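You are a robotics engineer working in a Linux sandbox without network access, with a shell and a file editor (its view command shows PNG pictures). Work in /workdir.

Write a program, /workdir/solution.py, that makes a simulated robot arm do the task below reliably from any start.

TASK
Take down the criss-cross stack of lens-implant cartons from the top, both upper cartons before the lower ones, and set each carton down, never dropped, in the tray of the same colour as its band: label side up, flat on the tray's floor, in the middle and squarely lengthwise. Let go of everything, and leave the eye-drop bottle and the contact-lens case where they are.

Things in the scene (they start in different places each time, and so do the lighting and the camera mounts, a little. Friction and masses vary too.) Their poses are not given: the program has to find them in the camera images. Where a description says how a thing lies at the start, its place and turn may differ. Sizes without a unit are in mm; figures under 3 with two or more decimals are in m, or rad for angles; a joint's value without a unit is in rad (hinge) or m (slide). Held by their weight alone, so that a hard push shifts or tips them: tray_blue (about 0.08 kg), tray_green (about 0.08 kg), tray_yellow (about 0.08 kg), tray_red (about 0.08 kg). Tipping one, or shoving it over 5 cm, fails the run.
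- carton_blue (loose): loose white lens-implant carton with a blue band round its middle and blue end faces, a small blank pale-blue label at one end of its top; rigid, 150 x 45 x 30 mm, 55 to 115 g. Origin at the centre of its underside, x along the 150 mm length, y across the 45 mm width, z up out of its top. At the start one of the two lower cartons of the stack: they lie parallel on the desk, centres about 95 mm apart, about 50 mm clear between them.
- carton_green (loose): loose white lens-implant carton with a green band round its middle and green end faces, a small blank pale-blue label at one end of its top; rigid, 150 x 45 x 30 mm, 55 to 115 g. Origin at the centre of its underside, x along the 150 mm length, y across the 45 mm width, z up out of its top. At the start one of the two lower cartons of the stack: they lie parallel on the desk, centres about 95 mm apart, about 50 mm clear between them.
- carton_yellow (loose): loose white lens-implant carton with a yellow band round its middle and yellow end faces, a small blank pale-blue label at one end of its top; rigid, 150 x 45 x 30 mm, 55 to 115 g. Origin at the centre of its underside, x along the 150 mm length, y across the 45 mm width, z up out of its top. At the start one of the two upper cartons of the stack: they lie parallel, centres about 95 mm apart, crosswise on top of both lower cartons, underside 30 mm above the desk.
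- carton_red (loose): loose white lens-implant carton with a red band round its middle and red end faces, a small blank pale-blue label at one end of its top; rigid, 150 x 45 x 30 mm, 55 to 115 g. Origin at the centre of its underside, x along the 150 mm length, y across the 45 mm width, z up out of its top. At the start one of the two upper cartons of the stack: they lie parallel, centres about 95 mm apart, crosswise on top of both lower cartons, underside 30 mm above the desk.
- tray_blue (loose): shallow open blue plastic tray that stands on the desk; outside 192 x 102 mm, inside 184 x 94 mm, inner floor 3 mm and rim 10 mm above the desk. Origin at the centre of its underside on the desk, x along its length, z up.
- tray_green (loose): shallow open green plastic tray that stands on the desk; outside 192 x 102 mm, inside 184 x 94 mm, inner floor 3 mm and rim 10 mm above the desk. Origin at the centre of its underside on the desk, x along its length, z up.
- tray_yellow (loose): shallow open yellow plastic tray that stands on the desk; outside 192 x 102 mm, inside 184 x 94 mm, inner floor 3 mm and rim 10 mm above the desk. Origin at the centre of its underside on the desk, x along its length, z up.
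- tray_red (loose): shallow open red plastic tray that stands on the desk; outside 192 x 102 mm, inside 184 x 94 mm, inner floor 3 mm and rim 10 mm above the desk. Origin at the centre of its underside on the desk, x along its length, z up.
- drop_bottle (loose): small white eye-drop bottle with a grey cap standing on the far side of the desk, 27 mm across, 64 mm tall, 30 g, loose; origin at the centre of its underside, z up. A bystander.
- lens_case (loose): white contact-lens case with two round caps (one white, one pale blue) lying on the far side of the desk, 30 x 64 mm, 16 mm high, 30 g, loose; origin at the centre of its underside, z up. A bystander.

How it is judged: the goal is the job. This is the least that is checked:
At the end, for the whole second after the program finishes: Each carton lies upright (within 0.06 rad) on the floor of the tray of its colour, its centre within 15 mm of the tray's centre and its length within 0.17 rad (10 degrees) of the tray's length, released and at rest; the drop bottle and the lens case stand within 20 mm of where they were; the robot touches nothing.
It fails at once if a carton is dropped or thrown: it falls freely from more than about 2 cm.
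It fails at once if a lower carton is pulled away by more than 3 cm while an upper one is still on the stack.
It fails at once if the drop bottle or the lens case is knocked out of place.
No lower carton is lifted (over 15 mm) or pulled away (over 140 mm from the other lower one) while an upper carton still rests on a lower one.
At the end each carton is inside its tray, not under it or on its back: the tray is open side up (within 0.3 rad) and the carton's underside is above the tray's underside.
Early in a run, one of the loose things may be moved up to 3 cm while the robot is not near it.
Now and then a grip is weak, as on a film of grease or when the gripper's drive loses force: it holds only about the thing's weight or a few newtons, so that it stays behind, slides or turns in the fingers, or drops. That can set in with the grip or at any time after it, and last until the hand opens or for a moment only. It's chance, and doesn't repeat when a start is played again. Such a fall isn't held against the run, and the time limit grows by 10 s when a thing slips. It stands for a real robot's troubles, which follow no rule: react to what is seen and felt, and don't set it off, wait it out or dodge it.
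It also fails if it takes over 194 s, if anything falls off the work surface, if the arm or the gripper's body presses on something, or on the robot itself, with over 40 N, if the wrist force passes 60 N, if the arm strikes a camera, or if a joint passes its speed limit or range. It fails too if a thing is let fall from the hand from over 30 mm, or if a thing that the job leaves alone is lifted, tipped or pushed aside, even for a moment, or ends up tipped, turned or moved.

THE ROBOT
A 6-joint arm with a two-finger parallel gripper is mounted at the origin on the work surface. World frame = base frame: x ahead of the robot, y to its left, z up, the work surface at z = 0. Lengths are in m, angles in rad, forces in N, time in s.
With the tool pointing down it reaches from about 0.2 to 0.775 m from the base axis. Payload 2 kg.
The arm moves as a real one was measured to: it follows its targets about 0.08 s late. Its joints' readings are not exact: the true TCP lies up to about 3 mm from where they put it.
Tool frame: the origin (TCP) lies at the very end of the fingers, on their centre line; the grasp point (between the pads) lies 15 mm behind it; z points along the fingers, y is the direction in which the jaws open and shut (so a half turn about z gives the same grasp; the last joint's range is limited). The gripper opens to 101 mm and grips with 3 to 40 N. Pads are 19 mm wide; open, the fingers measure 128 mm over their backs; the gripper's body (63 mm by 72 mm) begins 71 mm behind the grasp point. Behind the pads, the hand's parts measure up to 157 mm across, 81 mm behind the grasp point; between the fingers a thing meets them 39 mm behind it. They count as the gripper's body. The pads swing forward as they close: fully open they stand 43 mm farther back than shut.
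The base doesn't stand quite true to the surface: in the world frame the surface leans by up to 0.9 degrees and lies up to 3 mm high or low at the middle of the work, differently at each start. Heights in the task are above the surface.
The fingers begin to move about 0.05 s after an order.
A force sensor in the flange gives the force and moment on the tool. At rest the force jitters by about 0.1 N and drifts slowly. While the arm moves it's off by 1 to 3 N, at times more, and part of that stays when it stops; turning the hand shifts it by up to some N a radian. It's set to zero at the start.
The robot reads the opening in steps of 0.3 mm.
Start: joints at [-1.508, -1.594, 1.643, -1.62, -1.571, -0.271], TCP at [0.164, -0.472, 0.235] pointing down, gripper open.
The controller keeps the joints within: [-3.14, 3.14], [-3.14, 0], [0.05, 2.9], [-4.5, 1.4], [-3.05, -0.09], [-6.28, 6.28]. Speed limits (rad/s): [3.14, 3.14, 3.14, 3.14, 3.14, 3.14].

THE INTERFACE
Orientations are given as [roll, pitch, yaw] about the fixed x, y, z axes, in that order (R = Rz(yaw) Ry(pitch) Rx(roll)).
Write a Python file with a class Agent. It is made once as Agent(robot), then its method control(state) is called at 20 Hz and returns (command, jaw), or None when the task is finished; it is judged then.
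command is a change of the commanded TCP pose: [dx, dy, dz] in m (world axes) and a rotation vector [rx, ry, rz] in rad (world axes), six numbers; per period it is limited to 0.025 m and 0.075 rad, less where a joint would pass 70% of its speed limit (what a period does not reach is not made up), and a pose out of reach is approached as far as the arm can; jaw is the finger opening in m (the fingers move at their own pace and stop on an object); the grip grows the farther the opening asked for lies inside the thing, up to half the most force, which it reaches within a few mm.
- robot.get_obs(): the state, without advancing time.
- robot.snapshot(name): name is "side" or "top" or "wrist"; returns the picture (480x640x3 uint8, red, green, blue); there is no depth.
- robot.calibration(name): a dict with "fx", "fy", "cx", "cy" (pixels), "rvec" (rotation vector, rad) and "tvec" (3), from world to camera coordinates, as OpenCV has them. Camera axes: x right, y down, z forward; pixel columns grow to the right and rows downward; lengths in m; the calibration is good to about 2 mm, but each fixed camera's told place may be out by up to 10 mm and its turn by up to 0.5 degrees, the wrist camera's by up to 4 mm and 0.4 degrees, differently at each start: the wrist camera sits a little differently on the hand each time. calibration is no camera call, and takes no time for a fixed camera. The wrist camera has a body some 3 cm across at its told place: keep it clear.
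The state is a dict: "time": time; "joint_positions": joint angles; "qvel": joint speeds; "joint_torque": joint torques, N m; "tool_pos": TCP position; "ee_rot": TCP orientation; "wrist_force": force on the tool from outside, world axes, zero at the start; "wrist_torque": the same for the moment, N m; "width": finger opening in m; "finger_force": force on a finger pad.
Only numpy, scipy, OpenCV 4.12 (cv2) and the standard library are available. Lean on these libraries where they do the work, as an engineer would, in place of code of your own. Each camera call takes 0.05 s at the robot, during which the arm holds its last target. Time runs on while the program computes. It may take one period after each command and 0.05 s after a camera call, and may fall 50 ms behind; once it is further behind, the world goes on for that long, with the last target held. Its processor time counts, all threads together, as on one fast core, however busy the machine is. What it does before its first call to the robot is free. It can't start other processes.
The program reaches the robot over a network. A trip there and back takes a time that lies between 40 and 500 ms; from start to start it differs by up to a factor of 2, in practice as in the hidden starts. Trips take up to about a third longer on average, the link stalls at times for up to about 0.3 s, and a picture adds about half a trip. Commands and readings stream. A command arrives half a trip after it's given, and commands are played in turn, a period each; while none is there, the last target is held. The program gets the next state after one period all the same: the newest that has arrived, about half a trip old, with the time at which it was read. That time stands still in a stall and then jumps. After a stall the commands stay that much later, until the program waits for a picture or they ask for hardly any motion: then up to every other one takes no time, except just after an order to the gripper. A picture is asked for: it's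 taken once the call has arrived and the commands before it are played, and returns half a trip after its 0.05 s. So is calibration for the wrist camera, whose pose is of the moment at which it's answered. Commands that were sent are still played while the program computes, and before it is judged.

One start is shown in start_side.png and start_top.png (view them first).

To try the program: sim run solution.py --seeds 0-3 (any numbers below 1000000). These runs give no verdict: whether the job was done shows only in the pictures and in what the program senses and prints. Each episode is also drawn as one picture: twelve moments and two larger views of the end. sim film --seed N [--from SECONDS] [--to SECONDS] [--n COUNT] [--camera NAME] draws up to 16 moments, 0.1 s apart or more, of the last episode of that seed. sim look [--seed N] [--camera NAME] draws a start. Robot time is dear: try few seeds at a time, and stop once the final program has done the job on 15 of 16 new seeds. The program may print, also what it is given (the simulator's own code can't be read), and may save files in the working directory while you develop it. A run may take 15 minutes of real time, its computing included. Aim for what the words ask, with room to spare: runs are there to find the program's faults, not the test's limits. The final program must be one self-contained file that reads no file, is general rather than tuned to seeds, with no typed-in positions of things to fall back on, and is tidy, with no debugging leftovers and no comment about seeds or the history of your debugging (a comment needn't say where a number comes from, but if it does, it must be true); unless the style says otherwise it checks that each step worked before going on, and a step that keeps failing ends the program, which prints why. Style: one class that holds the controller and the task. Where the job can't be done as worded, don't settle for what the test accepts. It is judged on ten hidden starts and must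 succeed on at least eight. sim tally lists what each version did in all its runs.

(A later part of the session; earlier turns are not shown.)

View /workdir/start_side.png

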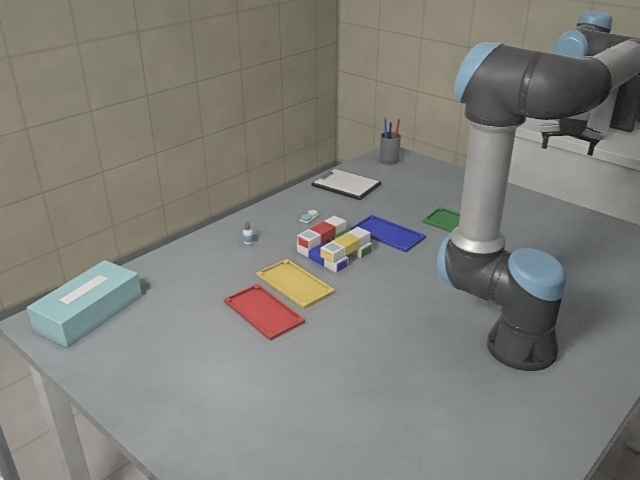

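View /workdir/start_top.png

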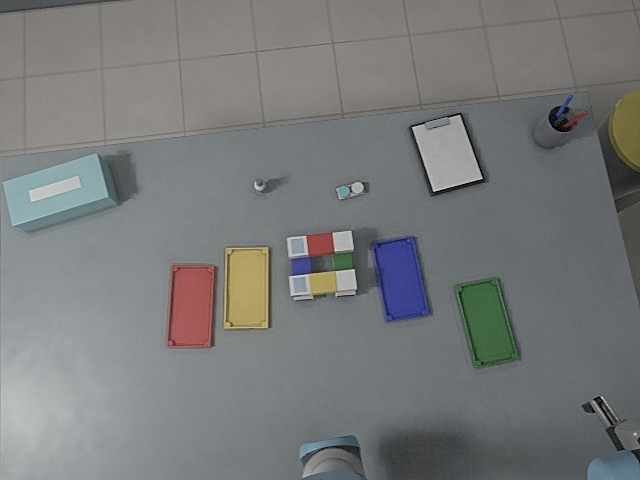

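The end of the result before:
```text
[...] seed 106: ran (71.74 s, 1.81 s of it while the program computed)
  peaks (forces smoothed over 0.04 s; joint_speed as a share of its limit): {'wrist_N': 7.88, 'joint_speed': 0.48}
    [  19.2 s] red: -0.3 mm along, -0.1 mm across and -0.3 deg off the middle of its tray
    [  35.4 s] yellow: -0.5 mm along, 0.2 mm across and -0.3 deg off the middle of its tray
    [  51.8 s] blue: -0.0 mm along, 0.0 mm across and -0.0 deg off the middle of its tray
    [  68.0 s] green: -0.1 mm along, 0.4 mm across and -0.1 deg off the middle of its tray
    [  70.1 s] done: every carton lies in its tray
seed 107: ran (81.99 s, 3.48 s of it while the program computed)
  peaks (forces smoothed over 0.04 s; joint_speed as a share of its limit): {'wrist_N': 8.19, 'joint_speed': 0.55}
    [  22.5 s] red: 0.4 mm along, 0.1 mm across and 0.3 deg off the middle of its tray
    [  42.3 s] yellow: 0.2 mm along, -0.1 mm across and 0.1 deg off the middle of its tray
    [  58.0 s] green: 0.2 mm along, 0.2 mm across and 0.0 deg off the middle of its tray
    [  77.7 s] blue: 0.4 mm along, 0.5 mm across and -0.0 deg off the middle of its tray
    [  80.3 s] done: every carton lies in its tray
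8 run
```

```bash
cd /workdir; sim run solution.py --seeds 108-115 | grep -v -e printed: -e drawn | cut -c1-130; ls pics | tail -30; sim tally
```

```text
seed 108: ran (83.38 s, 1.92 s of it while the program computed)
  peaks (forces smoothed over 0.04 s; joint_speed as a share of its limit): {'wrist_N': 8.35, 'joint_speed': 0.39}
    [  19.2 s] yellow: -0.2 mm along, -0.0 mm across and -0.2 deg off the middle of its tray
    [  36.0 s] red: -0.1 mm along, -0.2 mm across and -0.2 deg off the middle of its tray
    [  47.3 s] blue: the grip was weak or slipped as it was lifted
    [  60.1 s] blue: -0.1 mm along, -0.1 mm across and -0.5 deg off the middle of its tray
    [  77.1 s] green: -0.2 mm along, -0.1 mm across and 0.0 deg off the middle of its tray
    [  81.7 s] done: every carton lies in its tray
seed 109: ran (72.67 s, 2.58 s of it while the program computed)
  peaks (forces smoothed over 0.04 s; joint_speed as a share of its limit): {'wrist_N': 6.8, 'joint_speed': 0.58}
    [  19.2 s] yellow: -0.2 mm along, 0.3 mm across and 0.0 deg off the middle of its tray
    [  35.8 s] red: -0.1 mm along, 0.3 mm across and -0.1 deg off the middle of its tray
    [  52.6 s] blue: 0.2 mm along, -0.4 mm across and -0.0 deg off the middle of its tray
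    [  67.4 s] green: 0.2 mm along, -0.4 mm across and -0.0 deg off the middle of its tray
    [  71.0 s] done: every carton lies in its tray
seed 110: ran (77.63 s, 2.22 s of it while the program computed)
  peaks (forces smoothed over 0.04 s; joint_speed as a share of its limit): {'wrist_N': 7.78, 'joint_speed': 0.63}
    [  19.3 s] yellow: -0.3 mm along, 0.3 mm across and -0.0 deg off the middle of its tray
    [  38.8 s] red: -0.3 mm along, -0.1 mm across and 0.1 deg off the middle of its tray
    [  56.0 s] green: -0.0 mm along, -0.0 mm across and -0.0 deg off the middle of its tray
    [  73.1 s] blue: -0.0 mm along, -0.0 mm across and -0.2 deg off the middle of its tray
    [  75.9 s] done: every carton lies in its tray
seed 111: ran (105.82 s, 6.03 s of it while the program computed)
  peaks (forces smoothed over 0.04 s; joint_speed as a share of its limit): {'wrist_N': 8.41, 'joint_speed': 0.63}
    [  22.9 s] yellow: 0.1 mm along, 0.2 mm across and -0.2 deg off the middle of its tray
    [  43.0 s] red: 0.1 mm along, 0.1 mm across and -0.1 deg off the middle of its tray
    [  61.9 s] green: 0.3 mm along, 0.3 mm across and 0.0 deg off the middle of its tray
    [  78.3 s] blue: 0.3 mm along, 0.2 mm across and 0.0 deg off the middle of its tray
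    [  87.4 s] yellow: 0.2 mm along, 0.1 mm across and -0.2 deg off the middle of its tray
    [  98.8 s] yellow: 0.2 mm along, 0.2 mm across and -0.2 deg off the middle of its tray
    [ 104.1 s] stopped: not in their trays at the last check: ['yellow']
seed 112: ran (79.1 s, 5.72 s of it while the program computed)
  peaks (forces smoothed over 0.04 s; joint_speed as a share of its limit): {'wrist_N': 8.14, 'joint_speed': 0.53}
    [  19.3 s] red: -0.1 mm along, -0.0 mm across and -0.2 deg off the middle of its tray
    [  37.2 s] yellow: -0.4 mm along, -0.2 mm across and -0.1 deg off the middle of its tray
    [  53.8 s] green: -0.3 mm along, 0.0 mm across and -0.0 deg off the middle of its tray
    [  72.4 s] blue: -0.1 mm along, -0.2 mm across and 0.0 deg off the middle of its tray
    [  77.4 s] done: every carton lies in its tray
seed 113: ran (84.26 s, 3.77 s of it while the program computed)
  peaks (forces smoothed over 0.04 s; joint_speed as a share of its limit): {'wrist_N': 9.11, 'joint_speed': 0.61}
    [  21.3 s] red: 0.0 mm along, -0.3 mm across and -0.2 deg off the middle of its tray
    [  39.5 s] yellow: 0.0 mm along, 0.1 mm across and -0.3 deg off the middle of its tray
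    [  55.0 s] blue: 0.4 mm along, -0.3 mm across and -0.1 deg off the middle of its tray
    [  66.9 s] green: the grip was weak or slipped as it was lifted
    [  80.5 s] green: 0.1 mm along, -0.0 mm across and -0.2 deg off the middle of its tray
    [  82.6 s] done: every carton lies in its tray
seed 114: ran (76.47 s, 2.21 s of it while the program computed)
  peaks (forces smoothed over 0.04 s; joint_speed as a share of its limit): {'wrist_N': 8.55, 'joint_speed': 0.57}
    [  19.8 s] yellow: -0.4 mm along, 0.4 mm across and 0.1 deg off the middle of its tray
    [  36.9 s] red: -0.4 mm along, 0.4 mm across and 0.1 deg off the middle of its tray
    [  55.5 s] blue: 0.3 mm along, -0.1 mm across and -0.1 deg off the middle of its tray
    [  71.2 s] green: -0.0 mm along, -0.1 mm across and -0.1 deg off the middle of its tray
    [  74.8 s] done: every carton lies in its tray
seed 115: ran (92.24 s, 2.77 s of it while the program computed)
  peaks (forces smoothed over 0.04 s; joint_speed as a share of its limit): {'wrist_N': 9.84, 'joint_speed': 0.59}
    [  19.9 s] yellow: 0.8 mm along, -0.1 mm across and 0.0 deg off the middle of its tray
    [  33.6 s] red: the grip was weak or slipped as it was lifted
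    [  49.0 s] red: 0.6 mm along, -0.1 mm across and 0.2 deg off the middle of its tray
    [  66.3 s] green: 0.2 mm along, 0.2 mm across and -0.1 deg off the middle of its tray
    [  86.1 s] blue: 0.2 mm along, -0.0 mm across and -0.0 deg off the middle of its tray
    [  90.5 s] done: every carton lies in its tray
8 run
film_17_13.png
film_1_3.png
film_25_100.png
film_25_101.png
film_25_102.png
film_25_103.png
film_25_104.png
film_25_105.png
film_25_106.png
film_25_107.png
film_2_3.png
film_33_108.png
film_33_109.png
film_33_110.png
film_33_111.png
film_33_112.png
film_33_113.png
film_33_114.png
film_33_115.png
film_5_0.png
film_5_1.png
film_5_2.png
look_1.png
look_2.png
look_3.png
look_4.png
look_5.png
look_6.png
look_7.png
look_8.png
version 1, probe.py: 1 runs, on seeds 3; peak wrist force 61 N, highest fall 0 mm, largest shift of a thing to be left alone 0 mm
version 2, dbg.py: 1 runs, on seeds 3; peak wrist force 12 N, highest fall 0 mm, largest shift of a thing to be left alone 0 mm
version 3, dbg.py: 3 runs, on seeds 0-2; peak wrist force 11 N, highest fall 0 mm, largest shift of a thing to be left alone 0 mm
version 4, dbg.py: 8 runs, on seeds 4-11; peak wrist force 10 N, highest fall 0 mm, largest shift of a thing to be left alone 0 mm
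version 5, dbg.py: 1 runs, on seeds 12; peak wrist force 37 N, highest fall 2 mm, largest shift of a thing to be left alone 0 mm
version 6, dbg.py: 1 runs, on seeds 13; peak wrist force 8 N, highest fall 10 mm, largest shift of a thing to be left alone 0 mm
version 7, dbg.py: 1 runs, on seeds 12; peak wrist force 7 N, highest fall 1 mm, largest shift of a thing to be left alone 0 mm
version 8, dbg.py: 1 runs, on seeds 13; peak wrist force 8 N, highest fall 2 mm, largest shift of a thing to be left alone 0 mm
version 9, solution.py as it stands: 16 runs, on seeds 100-115; peak wrist force 10 N, highest fall 0 mm, largest shift of a thing to be left alone 0 mm
```

```bash
cd /workdir; python3 -c "
import cv2,numpy as np,glob
I=[cv2.putText(cv2.resize(cv2.imread(glob.glob(f'pics/film_*_{s}.png')[0])[675:,600:],(480,360)),str(s),(400,350),0,.8,(255,0,255),2) for s in range(100,116)]
cv2.imwrite('m.png',np.vstack([np.hstack(I[i:i+4]) for i in range(0,16,4)]))"
```

View /workdir/m.png

View /workdir/pics/film_33_111.png

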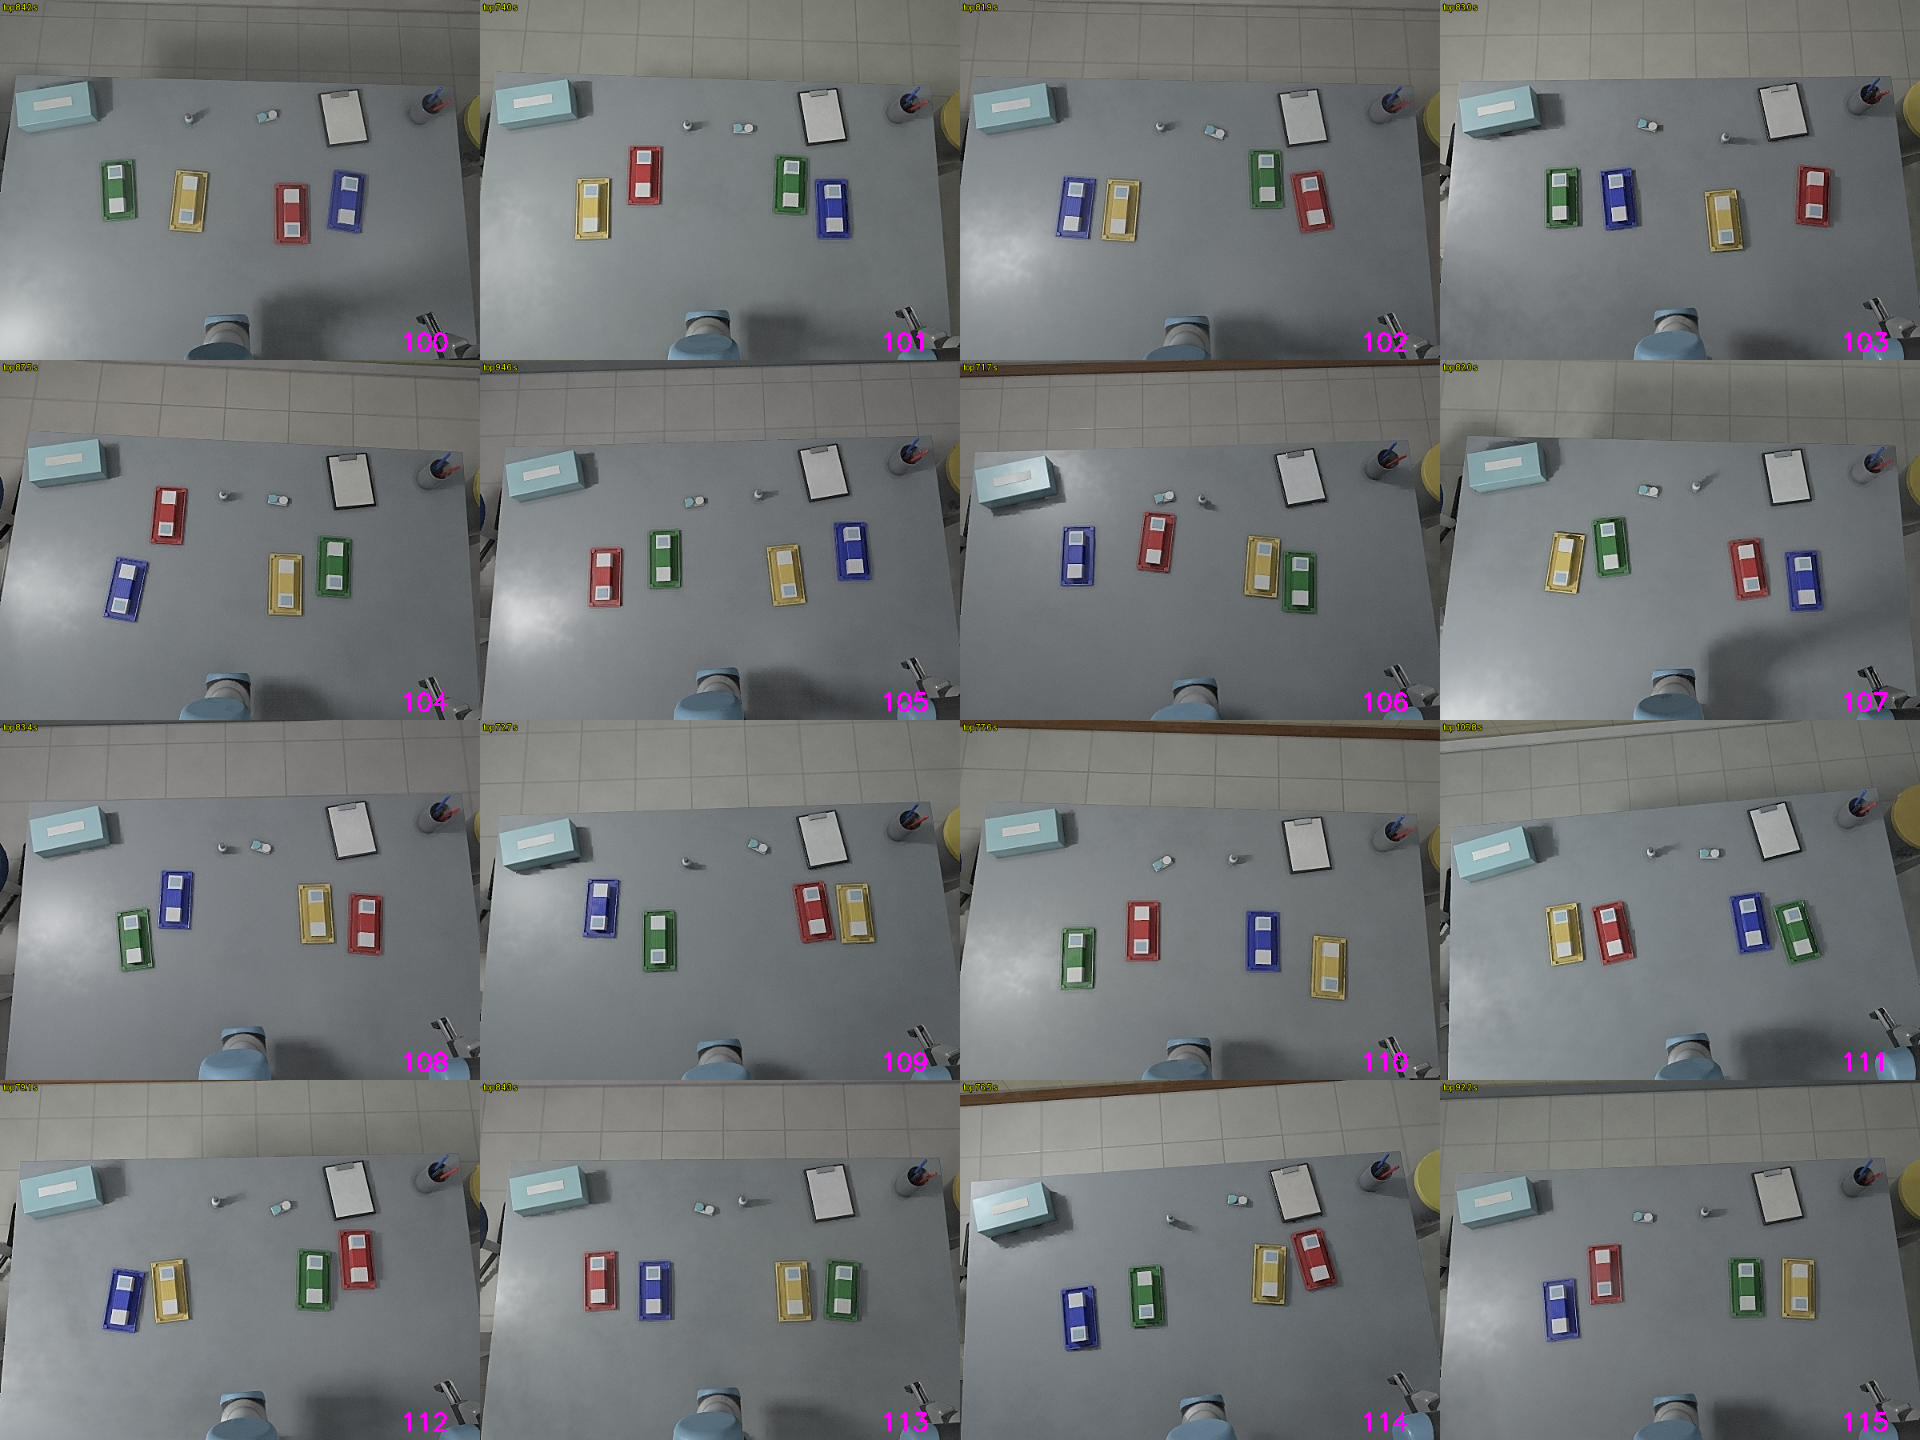

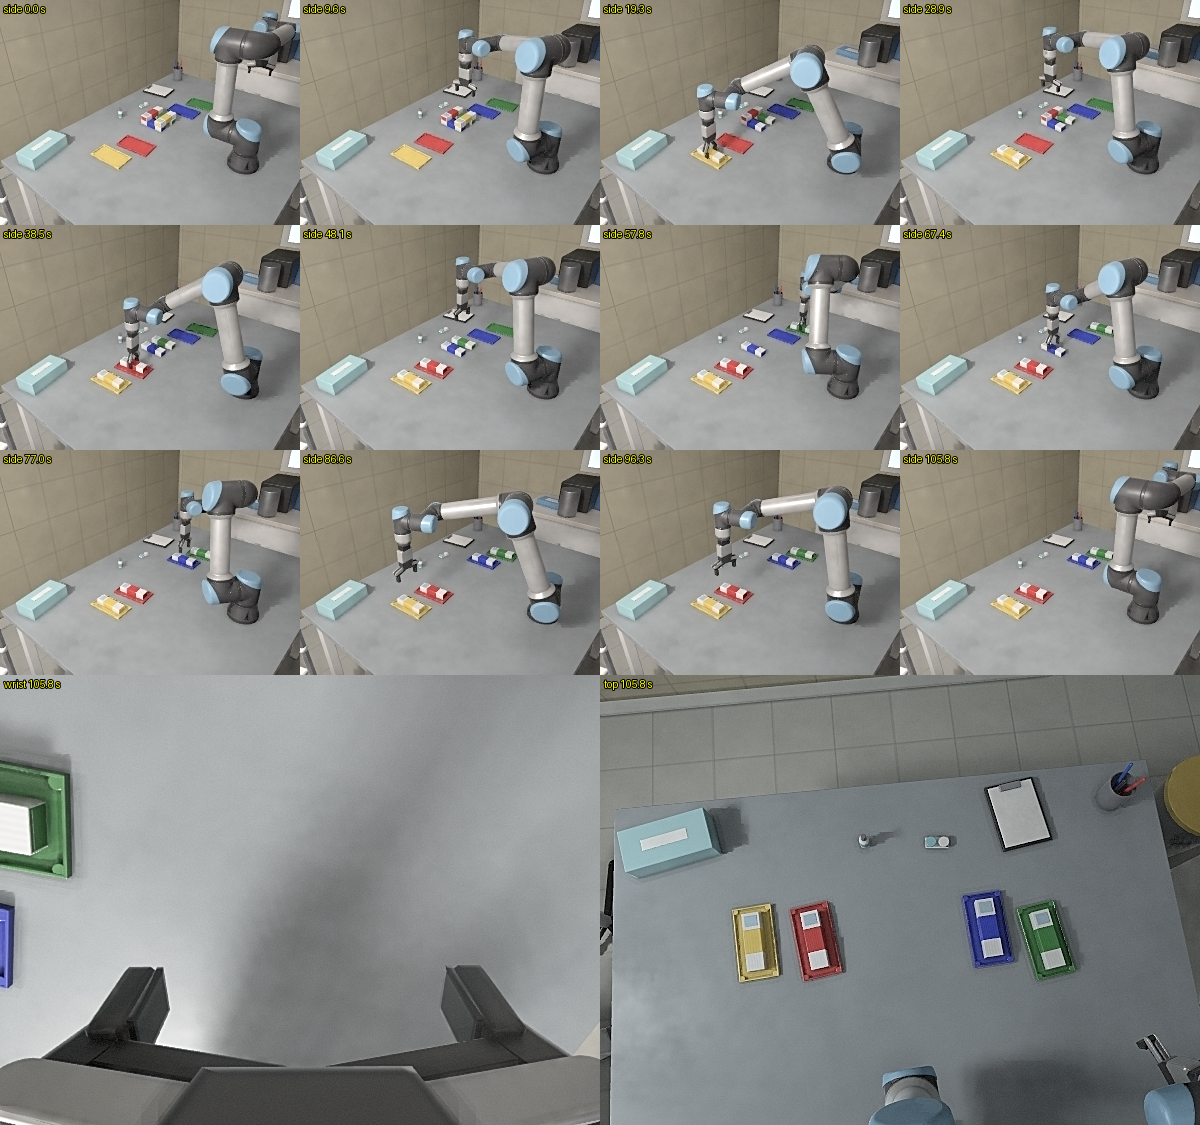

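```bash
cd /workdir; sim film --seed 105 --from 49 --to 54 --n 8 --camera wrist; sim film --seed 108 --from 41 --to 46 --n 8 --camera wrist; sim film --seed 113 --from 60 --to 65 --n 8 --camera wrist; sim film --seed 115 --from 27 --to 32 --n 8 --camera wrist; python3 -c "
import cv2,numpy as np,glob,os
F=sorted(glob.glob('pics/*.png'),key=os.path.getmtime)[-4:];print(F)
cv2.imwrite('m.png',np.vstack([cv2.imread(f) for f in F]))"
```

View /workdir/m.png

```text
picture: /workdir/pics/part_0_105.png
picture: /workdir/pics/part_1_108.png
picture: /workdir/pics/part_2_113.png
picture: /workdir/pics/part_3_115.png
['pics/part_0_105.png', 'pics/part_1_108.png', 'pics/part_2_113.png', 'pics/part_3_115.png']
```

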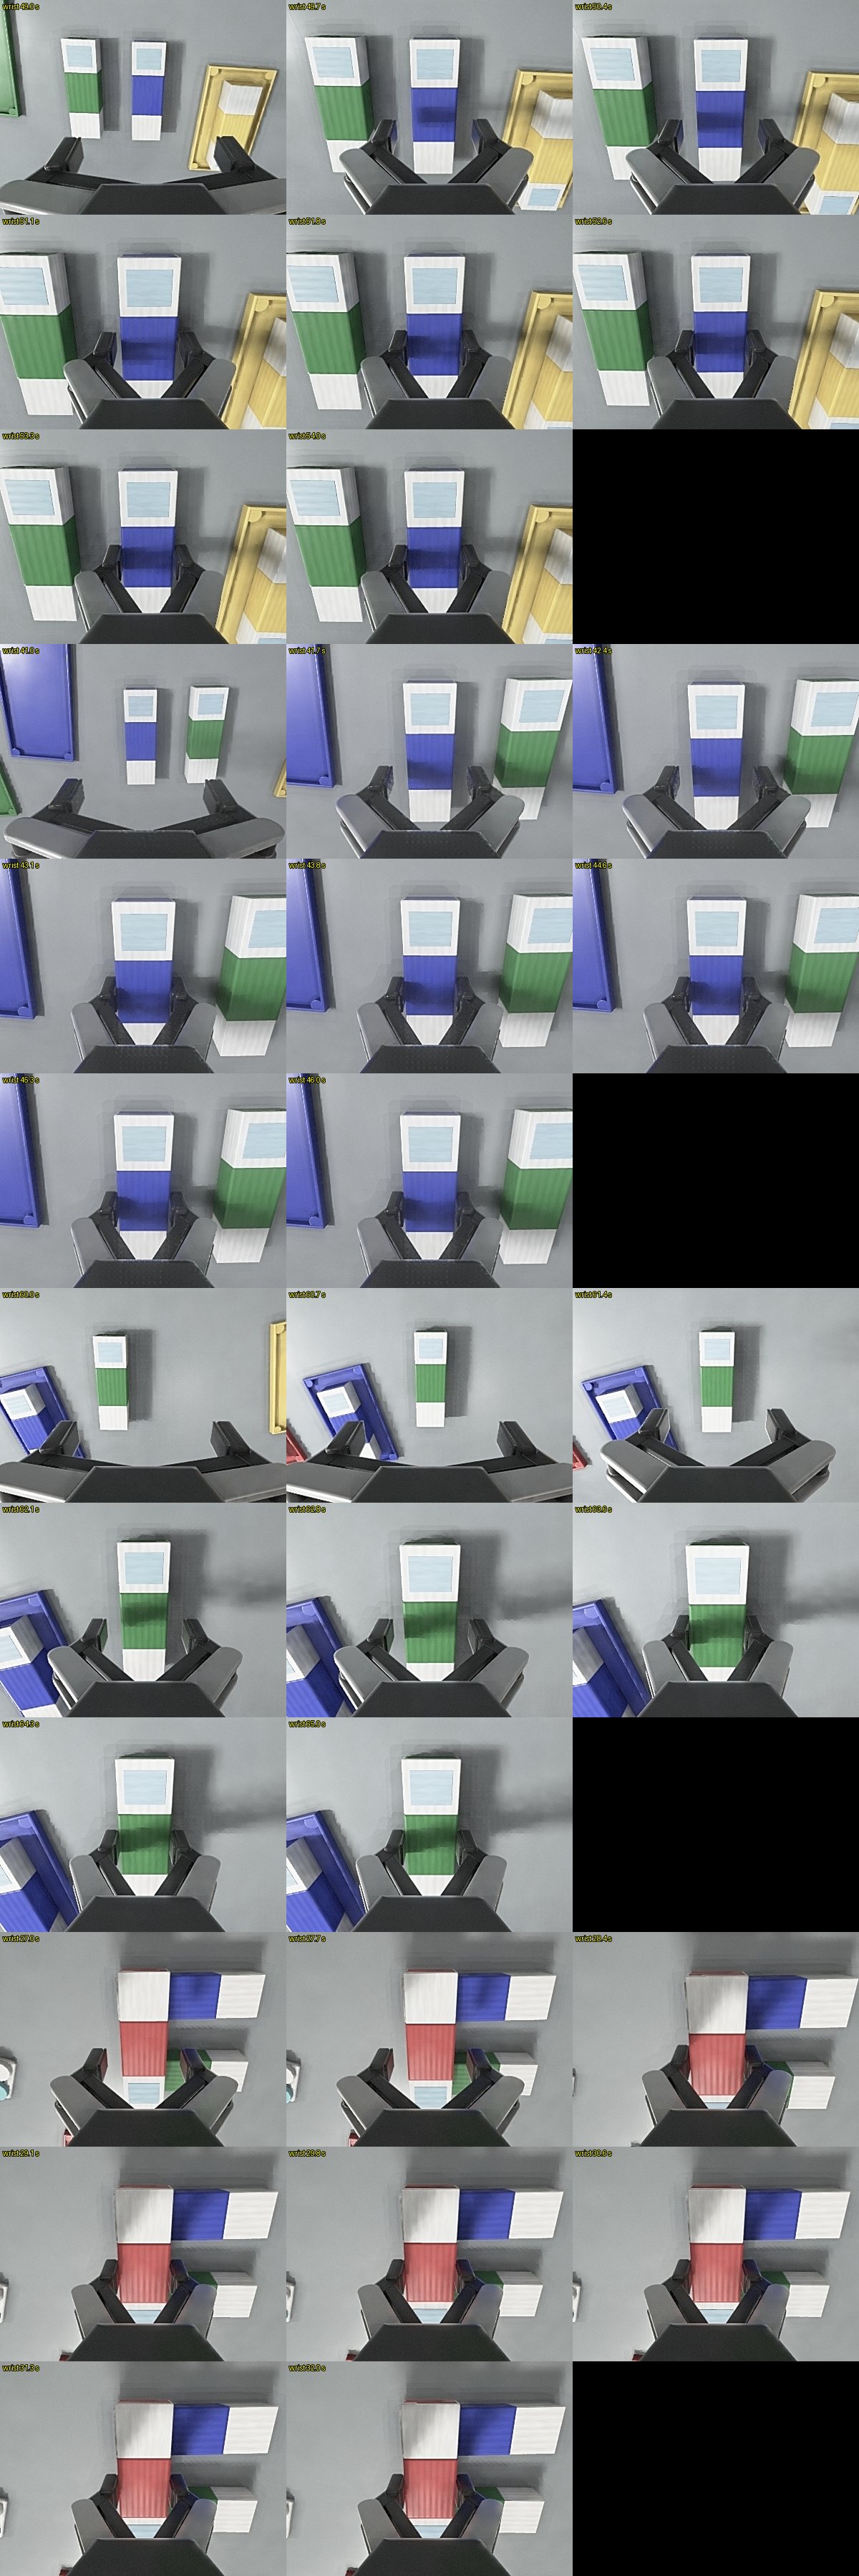

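```bash
cd /workdir; rm -rf d __pycache__ off*.py bench.py dbg*.py inj.py i1.py i2.py mk.sh show.py probe.py v1.py r.txt m.png m2.png; ls; grep -n -i -E "seed|open\(|debug" solution.py; wc -l solution.py; sim tally | tail -1
```

```text
pics
solution.py
start_side.png
start_top.png
625 solution.py
version 9, solution.py as it stands: 16 runs, on seeds 100-115; peak wrist force 10 N, highest fall 0 mm, largest shift of a thing to be left alone 0 mm
```

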